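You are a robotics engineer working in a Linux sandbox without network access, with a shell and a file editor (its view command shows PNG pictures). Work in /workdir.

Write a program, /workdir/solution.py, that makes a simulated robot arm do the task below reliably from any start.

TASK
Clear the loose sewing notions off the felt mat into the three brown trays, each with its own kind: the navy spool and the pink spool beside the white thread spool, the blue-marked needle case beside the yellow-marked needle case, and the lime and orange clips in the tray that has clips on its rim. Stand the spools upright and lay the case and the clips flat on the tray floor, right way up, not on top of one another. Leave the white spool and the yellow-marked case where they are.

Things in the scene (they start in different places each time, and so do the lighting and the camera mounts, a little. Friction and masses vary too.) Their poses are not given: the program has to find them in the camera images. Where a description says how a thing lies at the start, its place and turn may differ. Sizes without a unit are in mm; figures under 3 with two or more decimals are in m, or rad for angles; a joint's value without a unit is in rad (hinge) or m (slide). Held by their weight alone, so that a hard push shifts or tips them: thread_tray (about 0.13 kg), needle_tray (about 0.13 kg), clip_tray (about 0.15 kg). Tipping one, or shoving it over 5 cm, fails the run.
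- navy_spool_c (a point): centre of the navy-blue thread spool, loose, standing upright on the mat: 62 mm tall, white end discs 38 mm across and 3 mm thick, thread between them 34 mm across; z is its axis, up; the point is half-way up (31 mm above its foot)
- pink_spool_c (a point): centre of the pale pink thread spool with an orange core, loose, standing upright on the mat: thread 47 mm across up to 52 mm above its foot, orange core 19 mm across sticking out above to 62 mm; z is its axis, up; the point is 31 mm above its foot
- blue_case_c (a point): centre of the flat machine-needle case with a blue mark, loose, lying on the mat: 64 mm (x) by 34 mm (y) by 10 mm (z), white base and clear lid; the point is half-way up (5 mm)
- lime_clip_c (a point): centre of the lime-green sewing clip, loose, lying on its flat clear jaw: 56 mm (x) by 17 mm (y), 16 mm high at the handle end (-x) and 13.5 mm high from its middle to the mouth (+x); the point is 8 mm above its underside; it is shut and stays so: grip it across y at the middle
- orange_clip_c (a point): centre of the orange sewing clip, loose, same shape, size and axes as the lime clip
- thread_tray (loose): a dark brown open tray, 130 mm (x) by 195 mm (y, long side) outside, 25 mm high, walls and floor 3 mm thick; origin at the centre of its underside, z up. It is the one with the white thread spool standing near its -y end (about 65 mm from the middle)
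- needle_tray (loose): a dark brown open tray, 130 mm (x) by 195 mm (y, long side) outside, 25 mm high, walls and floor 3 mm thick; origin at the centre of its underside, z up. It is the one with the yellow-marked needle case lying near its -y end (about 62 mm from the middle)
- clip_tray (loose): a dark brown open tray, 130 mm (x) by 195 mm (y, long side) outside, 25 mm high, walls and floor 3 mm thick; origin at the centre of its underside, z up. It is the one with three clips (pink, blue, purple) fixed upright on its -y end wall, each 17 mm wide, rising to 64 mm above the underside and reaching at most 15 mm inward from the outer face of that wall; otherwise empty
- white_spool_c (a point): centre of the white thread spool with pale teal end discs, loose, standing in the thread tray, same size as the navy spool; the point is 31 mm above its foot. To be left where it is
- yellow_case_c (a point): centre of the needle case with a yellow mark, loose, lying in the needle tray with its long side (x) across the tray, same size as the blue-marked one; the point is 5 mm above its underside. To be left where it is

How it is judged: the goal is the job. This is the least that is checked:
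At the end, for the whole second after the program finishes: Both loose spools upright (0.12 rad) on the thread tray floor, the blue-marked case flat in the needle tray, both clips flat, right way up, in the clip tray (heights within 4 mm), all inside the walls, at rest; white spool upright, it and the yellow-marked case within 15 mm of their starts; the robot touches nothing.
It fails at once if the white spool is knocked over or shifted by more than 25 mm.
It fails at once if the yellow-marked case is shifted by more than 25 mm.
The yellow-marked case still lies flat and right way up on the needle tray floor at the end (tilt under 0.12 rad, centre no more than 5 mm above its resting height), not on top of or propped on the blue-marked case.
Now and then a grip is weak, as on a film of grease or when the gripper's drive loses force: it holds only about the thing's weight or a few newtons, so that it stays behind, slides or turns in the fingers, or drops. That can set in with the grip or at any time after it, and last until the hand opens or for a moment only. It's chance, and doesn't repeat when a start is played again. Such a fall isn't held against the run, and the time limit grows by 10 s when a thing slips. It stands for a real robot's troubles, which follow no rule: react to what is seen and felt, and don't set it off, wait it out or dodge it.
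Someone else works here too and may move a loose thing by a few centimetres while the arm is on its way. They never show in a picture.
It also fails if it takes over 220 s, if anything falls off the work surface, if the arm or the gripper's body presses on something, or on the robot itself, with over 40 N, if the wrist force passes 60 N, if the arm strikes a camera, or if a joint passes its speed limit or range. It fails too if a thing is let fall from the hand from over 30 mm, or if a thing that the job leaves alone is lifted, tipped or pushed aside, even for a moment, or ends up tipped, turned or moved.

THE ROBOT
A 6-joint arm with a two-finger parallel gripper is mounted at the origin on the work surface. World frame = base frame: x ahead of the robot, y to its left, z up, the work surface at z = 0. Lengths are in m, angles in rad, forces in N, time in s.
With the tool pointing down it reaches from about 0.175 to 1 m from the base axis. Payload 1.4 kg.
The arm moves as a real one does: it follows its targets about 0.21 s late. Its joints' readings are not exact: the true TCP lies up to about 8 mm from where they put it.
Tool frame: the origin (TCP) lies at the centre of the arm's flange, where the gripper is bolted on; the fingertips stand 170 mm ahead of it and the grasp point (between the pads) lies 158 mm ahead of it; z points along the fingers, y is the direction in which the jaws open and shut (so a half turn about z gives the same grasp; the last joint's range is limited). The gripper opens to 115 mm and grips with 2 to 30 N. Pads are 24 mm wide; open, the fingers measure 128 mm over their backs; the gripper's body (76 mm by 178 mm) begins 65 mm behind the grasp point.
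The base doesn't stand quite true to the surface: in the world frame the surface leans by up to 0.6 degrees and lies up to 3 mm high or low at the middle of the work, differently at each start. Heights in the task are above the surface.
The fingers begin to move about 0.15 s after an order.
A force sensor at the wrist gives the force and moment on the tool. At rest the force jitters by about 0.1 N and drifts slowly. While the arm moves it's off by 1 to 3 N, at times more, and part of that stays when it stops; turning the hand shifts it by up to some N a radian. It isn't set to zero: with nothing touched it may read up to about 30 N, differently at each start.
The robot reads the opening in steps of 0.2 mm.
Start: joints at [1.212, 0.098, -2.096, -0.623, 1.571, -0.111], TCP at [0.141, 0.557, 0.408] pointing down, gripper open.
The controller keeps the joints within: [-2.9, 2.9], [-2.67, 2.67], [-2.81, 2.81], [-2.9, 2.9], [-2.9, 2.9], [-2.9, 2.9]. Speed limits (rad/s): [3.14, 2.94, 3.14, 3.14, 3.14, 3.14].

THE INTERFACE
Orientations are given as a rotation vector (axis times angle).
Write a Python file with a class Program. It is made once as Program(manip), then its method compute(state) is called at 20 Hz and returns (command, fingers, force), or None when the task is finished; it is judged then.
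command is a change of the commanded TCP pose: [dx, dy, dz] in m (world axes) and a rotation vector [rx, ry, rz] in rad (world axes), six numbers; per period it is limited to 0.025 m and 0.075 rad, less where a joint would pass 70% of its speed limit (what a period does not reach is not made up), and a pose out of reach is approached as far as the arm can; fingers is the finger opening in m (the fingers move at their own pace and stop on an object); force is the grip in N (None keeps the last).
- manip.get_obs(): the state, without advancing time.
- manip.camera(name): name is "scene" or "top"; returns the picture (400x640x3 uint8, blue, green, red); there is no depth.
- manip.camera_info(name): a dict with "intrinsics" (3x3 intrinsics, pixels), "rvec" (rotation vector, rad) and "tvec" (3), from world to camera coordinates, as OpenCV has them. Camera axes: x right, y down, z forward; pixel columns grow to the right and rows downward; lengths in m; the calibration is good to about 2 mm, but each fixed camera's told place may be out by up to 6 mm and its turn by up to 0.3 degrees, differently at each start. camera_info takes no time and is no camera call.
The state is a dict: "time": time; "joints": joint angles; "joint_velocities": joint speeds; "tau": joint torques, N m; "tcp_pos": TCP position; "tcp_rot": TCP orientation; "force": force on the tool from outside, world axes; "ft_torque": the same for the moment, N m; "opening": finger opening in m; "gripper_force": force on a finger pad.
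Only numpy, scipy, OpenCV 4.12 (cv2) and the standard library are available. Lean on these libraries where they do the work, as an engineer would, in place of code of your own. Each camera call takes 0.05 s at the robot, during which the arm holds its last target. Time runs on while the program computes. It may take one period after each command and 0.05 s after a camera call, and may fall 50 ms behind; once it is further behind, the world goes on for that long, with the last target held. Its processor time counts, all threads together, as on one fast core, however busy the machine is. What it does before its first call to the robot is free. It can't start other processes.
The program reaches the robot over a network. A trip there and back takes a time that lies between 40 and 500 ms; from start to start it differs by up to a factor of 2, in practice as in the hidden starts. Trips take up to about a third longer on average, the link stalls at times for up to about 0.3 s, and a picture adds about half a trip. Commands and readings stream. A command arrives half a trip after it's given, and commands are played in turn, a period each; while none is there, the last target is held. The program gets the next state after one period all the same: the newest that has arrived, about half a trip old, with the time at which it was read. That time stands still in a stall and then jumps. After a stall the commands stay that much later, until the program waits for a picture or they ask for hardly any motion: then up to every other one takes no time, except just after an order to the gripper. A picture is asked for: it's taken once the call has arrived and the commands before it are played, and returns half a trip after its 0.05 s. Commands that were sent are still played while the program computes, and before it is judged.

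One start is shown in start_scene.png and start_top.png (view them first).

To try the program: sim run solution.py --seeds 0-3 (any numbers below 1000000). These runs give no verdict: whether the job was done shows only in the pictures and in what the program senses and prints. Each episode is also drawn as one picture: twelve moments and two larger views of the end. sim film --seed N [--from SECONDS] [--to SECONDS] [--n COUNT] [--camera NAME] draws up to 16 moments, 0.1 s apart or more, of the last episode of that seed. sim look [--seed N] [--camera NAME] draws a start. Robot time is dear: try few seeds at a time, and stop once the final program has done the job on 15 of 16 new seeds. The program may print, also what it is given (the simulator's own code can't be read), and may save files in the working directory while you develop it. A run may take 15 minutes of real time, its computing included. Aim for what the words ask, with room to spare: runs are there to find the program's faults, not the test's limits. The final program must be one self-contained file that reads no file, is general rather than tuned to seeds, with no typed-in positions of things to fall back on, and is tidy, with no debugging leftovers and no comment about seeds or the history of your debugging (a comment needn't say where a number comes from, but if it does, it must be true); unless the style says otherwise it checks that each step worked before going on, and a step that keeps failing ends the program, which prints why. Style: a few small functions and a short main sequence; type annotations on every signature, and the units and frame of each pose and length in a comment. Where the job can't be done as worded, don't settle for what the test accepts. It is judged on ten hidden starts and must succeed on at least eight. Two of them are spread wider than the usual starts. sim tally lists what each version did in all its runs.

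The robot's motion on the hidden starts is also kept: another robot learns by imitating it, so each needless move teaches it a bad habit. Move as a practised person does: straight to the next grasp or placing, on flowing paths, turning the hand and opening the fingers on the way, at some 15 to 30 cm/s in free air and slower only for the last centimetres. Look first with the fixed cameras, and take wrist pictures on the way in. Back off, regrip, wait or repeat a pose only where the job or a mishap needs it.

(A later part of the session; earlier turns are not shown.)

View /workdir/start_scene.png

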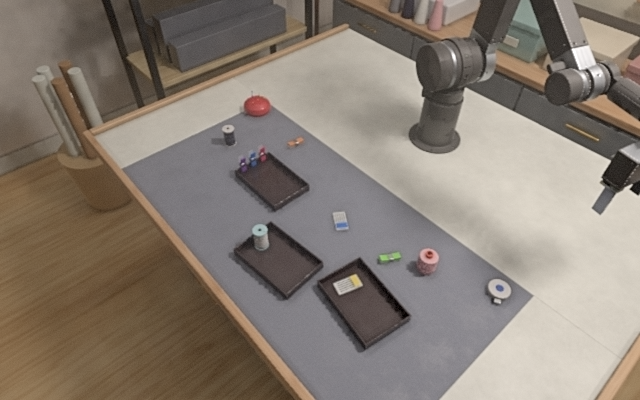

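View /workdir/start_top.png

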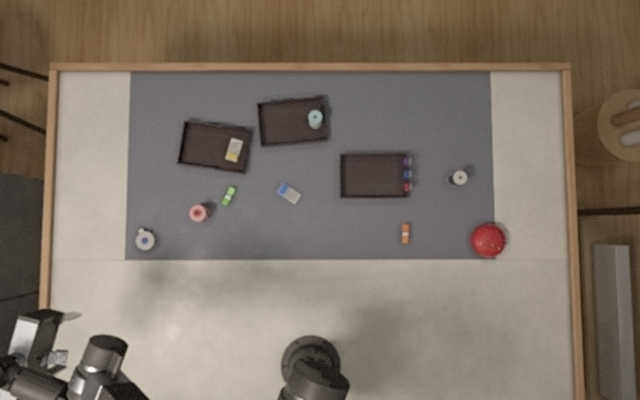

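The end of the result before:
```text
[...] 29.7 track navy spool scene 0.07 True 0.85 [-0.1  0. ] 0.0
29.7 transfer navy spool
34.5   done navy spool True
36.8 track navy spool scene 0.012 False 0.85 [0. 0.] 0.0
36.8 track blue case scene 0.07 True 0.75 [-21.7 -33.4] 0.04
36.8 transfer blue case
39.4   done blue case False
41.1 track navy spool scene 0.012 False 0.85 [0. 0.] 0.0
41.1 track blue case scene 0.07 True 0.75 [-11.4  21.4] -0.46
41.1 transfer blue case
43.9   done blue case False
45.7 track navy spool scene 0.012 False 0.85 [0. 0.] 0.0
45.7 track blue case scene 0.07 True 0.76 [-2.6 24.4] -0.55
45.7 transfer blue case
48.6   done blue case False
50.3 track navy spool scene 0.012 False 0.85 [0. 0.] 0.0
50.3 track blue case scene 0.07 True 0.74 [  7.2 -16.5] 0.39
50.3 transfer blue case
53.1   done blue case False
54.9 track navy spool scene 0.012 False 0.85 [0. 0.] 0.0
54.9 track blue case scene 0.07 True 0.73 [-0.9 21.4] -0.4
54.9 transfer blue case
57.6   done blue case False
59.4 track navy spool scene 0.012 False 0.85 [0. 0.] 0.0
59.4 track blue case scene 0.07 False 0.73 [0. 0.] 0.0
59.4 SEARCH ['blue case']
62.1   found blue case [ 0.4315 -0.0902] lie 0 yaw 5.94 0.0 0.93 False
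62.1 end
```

View /workdir/pics/film_24_0.png

```bash
cd /workdir; cat > show.py <<'E'
import sys,pickle,cv2,numpy as np
# id t0 t1 [x y] : crops of the program's own pictures
L,P,ev=pickle.load(open(f'data/r{sys.argv[1]}.pkl','rb')); t0,t1=map(float,sys.argv[2:4]); ims=[]
for t,c,pic,M,eye,st in P:
    if t0<=t<=t1:
        p=np.array([*map(float,sys.argv[4:6]),.01]) if len(sys.argv)>4 else st['tcp_pos']*[1,1,0]+[0,0,.04]
        u=M@(p-eye); im=cv2.resize(cv2.getRectSubPix(pic,(100,100),tuple(np.rint(u[:2]/u[2])+.5)),None,fx=5,fy=5,interpolation=cv2.INTER_CUBIC)
        im=cv2.convertScaleAbs(im,alpha=1.3); cv2.putText(im,f'{t:.1f} {c}',(5,20),0,.7,(0,255,255),2); ims.append(im)
while len(ims)%4 and len(ims)>4: ims.append(ims[0]*0)
cv2.imwrite('m.png',np.vstack([np.hstack(ims[i:i+4]) for i in range(0,len(ims),4)]))
E
cat > tr.py <<'E'
import sys,pickle,numpy as np
np.set_printoptions(precision=3,suppress=True,linewidth=200)
L,P,ev=pickle.load(open(f'data/r{sys.argv[1]}.pkl','rb')); t0,t1=map(float,sys.argv[2:4]); k=int(sys.argv[4]) if len(sys.argv)>4 else 2
for st,pose,o,t,tg in L[::k]:
    if t0<=st['time']<=t1: print('%.2f'%st['time'],pose,'tipz %.4f'%(st['tcp_pos'][2]-.17+pose[2]-tg[2]),'cmd %.3f op %.4f gf %.1f'%(o,st['opening'],st['gripper_force']),st['force'].round(1),'%.0fms'%(t*1000))
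E
python3 show.py 16006 34 63; python3 tr.py 55717 13 21
```

View /workdir/m.png

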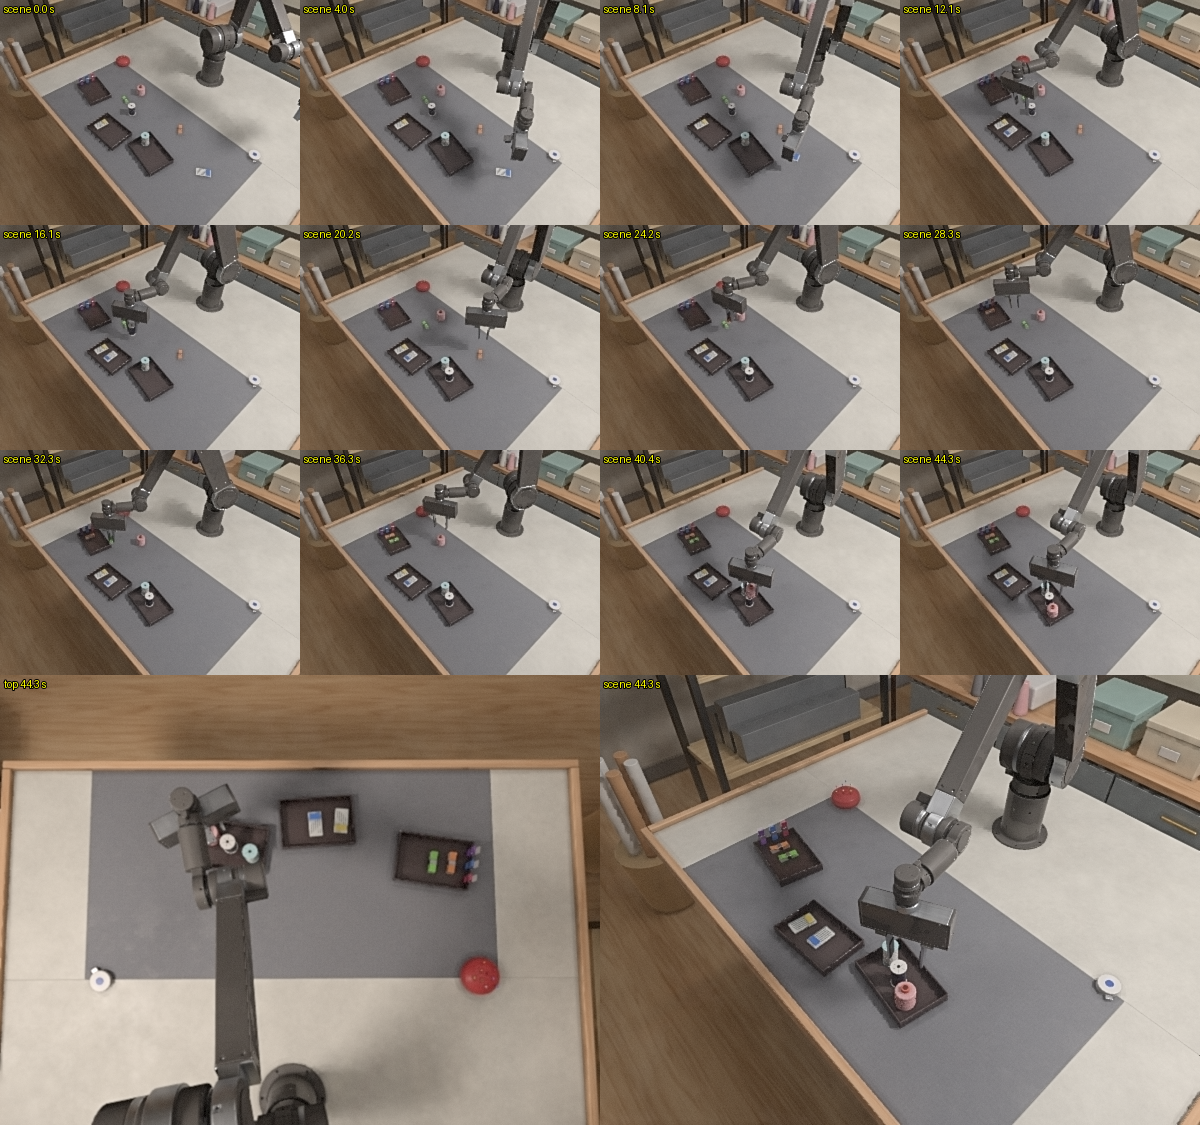

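```text
13.53 [ 0.532 -0.108  0.107  0.535  0.   ] tipz 0.1076 cmd 0.054 op 0.0538 gf 0.0 [ 11.1   7.1 -17.6] 0ms
13.63 [ 0.534 -0.106  0.104  0.535  0.   ] tipz 0.1076 cmd 0.054 op 0.0538 gf 0.0 [ 11.    7.3 -17.7] 0ms
13.73 [ 0.537 -0.101  0.096  0.535  0.   ] tipz 0.1075 cmd 0.054 op 0.0538 gf 0.0 [ 11.1   7.3 -17.6] 0ms
13.82 [ 0.541 -0.096  0.083  0.535  0.   ] tipz 0.1075 cmd 0.054 op 0.0538 gf 0.0 [ 10.9   7.2 -17.7] 0ms
13.93 [ 0.544 -0.092  0.066  0.535  0.   ] tipz 0.1072 cmd 0.054 op 0.0538 gf 0.0 [ 10.8   6.9 -17.4] 1ms
14.03 [ 0.545 -0.091  0.048  0.535  0.   ] tipz 0.1051 cmd 0.054 op 0.0538 gf 0.0 [ 10.4   7.5 -17.4] 0ms
14.12 [ 0.545 -0.091  0.033  0.535  0.   ] tipz 0.1013 cmd 0.054 op 0.0538 gf 0.0 [ 11.    7.  -17.1] 0ms
14.22 [ 0.545 -0.091  0.024  0.535  0.   ] tipz 0.0914 cmd 0.054 op 0.0538 gf 0.0 [ 11.1   7.9 -17.5] 0ms
14.32 [ 0.545 -0.091  0.019  0.535  0.   ] tipz 0.0771 cmd 0.054 op 0.0538 gf 0.0 [ 11.1   7.8 -17.9] 0ms
14.43 [ 0.545 -0.091  0.017  0.535  0.   ] tipz 0.0585 cmd 0.054 op 0.0538 gf 0.0 [ 10.9   7.7 -19. ] 0ms
14.53 [ 0.545 -0.091  0.016  0.535  0.   ] tipz 0.0419 cmd 0.054 op 0.0538 gf 0.0 [ 11.4   7.8 -17.7] 0ms
14.63 [ 0.545 -0.091  0.016  0.535  0.   ] tipz 0.0289 cmd 0.054 op 0.0538 gf 0.0 [ 10.9   7.  -18.6] 0ms
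14.72 [ 0.545 -0.091  0.016  0.535  0.   ] tipz 0.0218 cmd 0.000 op 0.0538 gf 0.0 [ 10.7   6.8 -18.1] 0ms
14.83 [ 0.545 -0.091  0.016  0.535  0.   ] tipz 0.0186 cmd 0.000 op 0.0538 gf 0.0 [ 10.5   7.3 -18.1] 0ms
14.93 [ 0.545 -0.091  0.016  0.535  0.   ] tipz 0.0180 cmd 0.000 op 0.0538 gf 0.0 [ 11.    7.2 -18. ] 0ms
15.03 [ 0.545 -0.091  0.016  0.535  0.   ] tipz 0.0177 cmd 0.000 op 0.0538 gf 0.0 [ 10.9   7.2 -17.8] 0ms
15.13 [ 0.545 -0.091  0.016  0.535  0.   ] tipz 0.0173 cmd 0.000 op 0.0463 gf 0.0 [ 10.5   7.5 -17.7] 0ms
15.23 [ 0.545 -0.091  0.016  0.535  0.   ] tipz 0.0170 cmd 0.000 op 0.0362 gf 12.0 [ 10.8   7.2 -16.2] 0ms
15.32 [ 0.545 -0.091  0.018  0.535  0.   ] tipz 0.0169 cmd 0.000 op 0.0362 gf 12.0 [ 10.3   7.6 -15. ] 0ms
15.43 [ 0.545 -0.091  0.025  0.535  0.   ] tipz 0.0169 cmd 0.000 op 0.0362 gf 12.0 [ 10.4   7.5 -13.7] 0ms
15.53 [ 0.545 -0.091  0.038  0.535  0.   ] tipz 0.0168 cmd 0.000 op 0.0362 gf 12.0 [ 10.1   7.4 -12.8] 0ms
15.62 [ 0.545 -0.091  0.056  0.535  0.   ] tipz 0.0168 cmd 0.000 op 0.0362 gf 12.0 [ 10.3   7.6 -12.8] 0ms
15.72 [ 0.546 -0.089  0.075  0.535  0.   ] tipz 0.0170 cmd 0.000 op 0.0362 gf 12.0 [ 11.6   6.7 -16.8] 0ms
15.82 [ 0.549 -0.082  0.09   0.535  0.   ] tipz 0.0196 cmd 0.000 op 0.0362 gf 12.0 [ 10.9   7.4 -19.1] 0ms
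15.93 [ 0.554 -0.068  0.099  0.535  0.   ] tipz 0.0287 cmd 0.000 op 0.0362 gf 12.0 [ 11.4   7.7 -20.1] 0ms
16.02 [ 0.563 -0.047  0.102  0.535  0.   ] tipz 0.0435 cmd 0.000 op 0.0362 gf 12.0 [ 11.2   6.4 -18.7] 0ms
16.12 [ 0.573 -0.022  0.103  0.535  0.   ] tipz 0.0609 cmd 0.000 op 0.0362 gf 12.0 [ 11.4   7.  -18.9] 0ms
16.23 [0.583 0.004 0.103 0.535 0.   ] tipz 0.0773 cmd 0.000 op 0.0362 gf 12.0 [ 11.2   6.5 -18.6] 0ms
16.32 [0.594 0.03  0.103 0.535 0.   ] tipz 0.0905 cmd 0.000 op 0.0362 gf 12.0 [ 11.2   6.5 -17.9] 0ms
16.40 [0.604 0.056 0.103 0.535 0.   ] tipz 0.0966 cmd 0.000 op 0.0362 gf 12.0 [  9.5   5.9 -17.5] 0ms
16.53 [0.615 0.081 0.103 0.535 0.   ] tipz 0.1015 cmd 0.000 op 0.0362 gf 12.0 [ 10.2   7.9 -17.6] 0ms
16.62 [0.625 0.107 0.103 0.535 0.   ] tipz 0.1026 cmd 0.000 op 0.0362 gf 12.0 [ 11.1   7.9 -19. ] 1ms
16.73 [0.634 0.13  0.101 0.535 0.   ] tipz 0.1026 cmd 0.000 op 0.0362 gf 12.0 [ 11.    8.2 -17.9] 1ms
16.82 [0.641 0.148 0.094 0.535 0.   ] tipz 0.1024 cmd 0.000 op 0.0362 gf 12.0 [ 11.4   7.9 -17.4] 0ms
16.93 [0.645 0.157 0.082 0.535 0.   ] tipz 0.1027 cmd 0.000 op 0.0362 gf 12.0 [ 11.5   6.8 -18.9] 0ms
17.03 [0.646 0.16  0.065 0.535 0.   ] tipz 0.1032 cmd 0.000 op 0.0362 gf 12.0 [ 10.4   6.8 -16.9] 0ms
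17.13 [0.647 0.161 0.047 0.535 0.   ] tipz 0.1032 cmd 0.000 op 0.0362 gf 12.0 [ 10.9   7.9 -16.7] 0ms
17.23 [0.647 0.161 0.034 0.535 0.   ] tipz 0.1013 cmd 0.000 op 0.0362 gf 12.0 [ 11.5   7.  -18.1] 0ms
17.32 [0.647 0.161 0.026 0.535 0.   ] tipz 0.0954 cmd 0.000 op 0.0362 gf 12.0 [ 10.5   8.1 -18.1] 0ms
17.43 [0.647 0.161 0.022 0.535 0.   ] tipz 0.0833 cmd 0.000 op 0.0362 gf 12.0 [ 10.5   8.  -18.9] 0ms
17.53 [0.647 0.161 0.021 0.535 0.   ] tipz 0.0658 cmd 0.000 op 0.0362 gf 12.0 [ 11.4   8.3 -20. ] 0ms
17.62 [0.647 0.161 0.02  0.535 0.   ] tipz 0.0518 cmd 0.000 op 0.0362 gf 12.0 [ 11.4   8.3 -18.8] 0ms
17.73 [0.647 0.161 0.02  0.535 0.   ] tipz 0.0358 cmd 0.000 op 0.0362 gf 12.0 [ 10.3   7.7 -19. ] 0ms
17.83 [0.647 0.161 0.02  0.535 0.   ] tipz 0.0275 cmd 0.000 op 0.0362 gf 12.0 [ 10.9   7.7 -18.7] 0ms
17.93 [0.647 0.161 0.02  0.535 0.   ] tipz 0.0238 cmd 0.054 op 0.0362 gf 12.0 [ 11.    7.6 -18. ] 0ms
18.02 [0.647 0.161 0.02  0.535 0.   ] tipz 0.0225 cmd 0.054 op 0.0362 gf 12.0 [ 11.1   7.3 -18.1] 0ms
18.12 [0.647 0.161 0.02  0.535 0.   ] tipz 0.0219 cmd 0.054 op 0.0362 gf 12.0 [ 11.    7.5 -18.2] 2ms
18.23 [0.647 0.161 0.022 0.535 0.   ] tipz 0.0214 cmd 0.054 op 0.0362 gf 12.0 [ 10.8   6.9 -18.3] 0ms
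18.33 [0.647 0.161 0.029 0.535 0.   ] tipz 0.0210 cmd 0.054 op 0.0449 gf 0.0 [ 11.1   7.  -17.9] 0ms
18.43 [0.647 0.161 0.042 0.535 0.   ] tipz 0.0207 cmd 0.054 op 0.0525 gf 0.0 [ 10.8   7.2 -17.6] 0ms
18.53 [0.646 0.161 0.06  0.535 0.   ] tipz 0.0206 cmd 0.054 op 0.0538 gf 0.0 [ 11.1   7.2 -17.6] 2ms
18.62 [0.641 0.161 0.077 0.539 0.   ] tipz 0.0208 cmd 0.054 op 0.0538 gf 0.0 [ 10.7   7.6 -18.7] 0ms
18.73 [0.63  0.16  0.089 0.547 0.   ] tipz 0.0249 cmd 0.054 op 0.0538 gf 0.0 [ 10.9   7.6 -18.3] 0ms
18.83 [0.609 0.159 0.095 0.561 0.   ] tipz 0.0349 cmd 0.033 op 0.0538 gf 0.0 [ 10.7   8.7 -18.5] 0ms
18.93 [0.584 0.157 0.098 0.579 0.   ] tipz 0.0504 cmd 0.033 op 0.0538 gf 0.0 [ 11.4   8.  -19.1] 0ms
19.03 [0.556 0.155 0.099 0.599 0.   ] tipz 0.0680 cmd 0.033 op 0.0538 gf 0.0 [ 10.8   7.5 -17.8] 0ms
19.13 [0.528 0.154 0.1   0.619 0.   ] tipz 0.0831 cmd 0.033 op 0.0538 gf 0.0 [ 11.    6.6 -17.6] 0ms
19.23 [0.5   0.152 0.101 0.638 0.   ] tipz 0.0930 cmd 0.033 op 0.0519 gf 0.0 [ 10.1   8.  -17.1] 0ms
19.33 [0.473 0.15  0.103 0.658 0.   ] tipz 0.0979 cmd 0.033 op 0.0393 gf 0.0 [ 10.4   6.9 -19.2] 0ms
19.43 [0.448 0.149 0.104 0.675 0.   ] tipz 0.1001 cmd 0.033 op 0.0338 gf 0.0 [ 10.9   8.  -18.6] 2ms
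19.52 [0.431 0.148 0.104 0.687 0.   ] tipz 0.1015 cmd 0.033 op 0.0331 gf 0.0 [ 10.8   7.4 -17.2] 0ms
19.63 [0.422 0.147 0.105 0.694 0.   ] tipz 0.1029 cmd 0.033 op 0.0329 gf 0.0 [  9.9   9.1 -18. ] 0ms
19.73 [0.419 0.147 0.105 0.696 0.   ] tipz 0.1040 cmd 0.033 op 0.0329 gf 0.0 [  9.4   8.3 -17.8] 0ms
19.82 [0.419 0.147 0.105 0.696 0.   ] tipz 0.1050 cmd 0.033 op 0.0329 gf 0.0 [  9.4   7.8 -18.6] 83ms
20.32 [0.42  0.148 0.103 0.696 0.   ] tipz 0.1055 cmd 0.033 op 0.0329 gf 0.0 [ 10.4   8.3 -17.8] 0ms
20.41 [0.422 0.15  0.097 0.696 0.   ] tipz 0.1049 cmd 0.033 op 0.0329 gf 0.0 [ 10.1   8.6 -17.9] 0ms
20.51 [0.427 0.153 0.085 0.696 0.   ] tipz 0.1046 cmd 0.033 op 0.0329 gf 0.0 [ 10.4   8.4 -18.1] 0ms
20.61 [0.433 0.157 0.069 0.696 0.   ] tipz 0.1046 cmd 0.033 op 0.0329 gf 0.0 [ 10.5   8.4 -18.1] 0ms
20.70 [0.437 0.16  0.051 0.696 0.   ] tipz 0.1045 cmd 0.033 op 0.0329 gf 0.0 [ 10.4   8.4 -18. ] 0ms
20.81 [0.438 0.162 0.033 0.696 0.   ] tipz 0.1011 cmd 0.033 op 0.0329 gf 0.0 [  9.1   8.  -17.4] 0ms
20.92 [0.439 0.162 0.019 0.696 0.   ] tipz 0.0923 cmd 0.033 op 0.0329 gf 0.0 [  9.3   7.9 -18.2] 1ms
```

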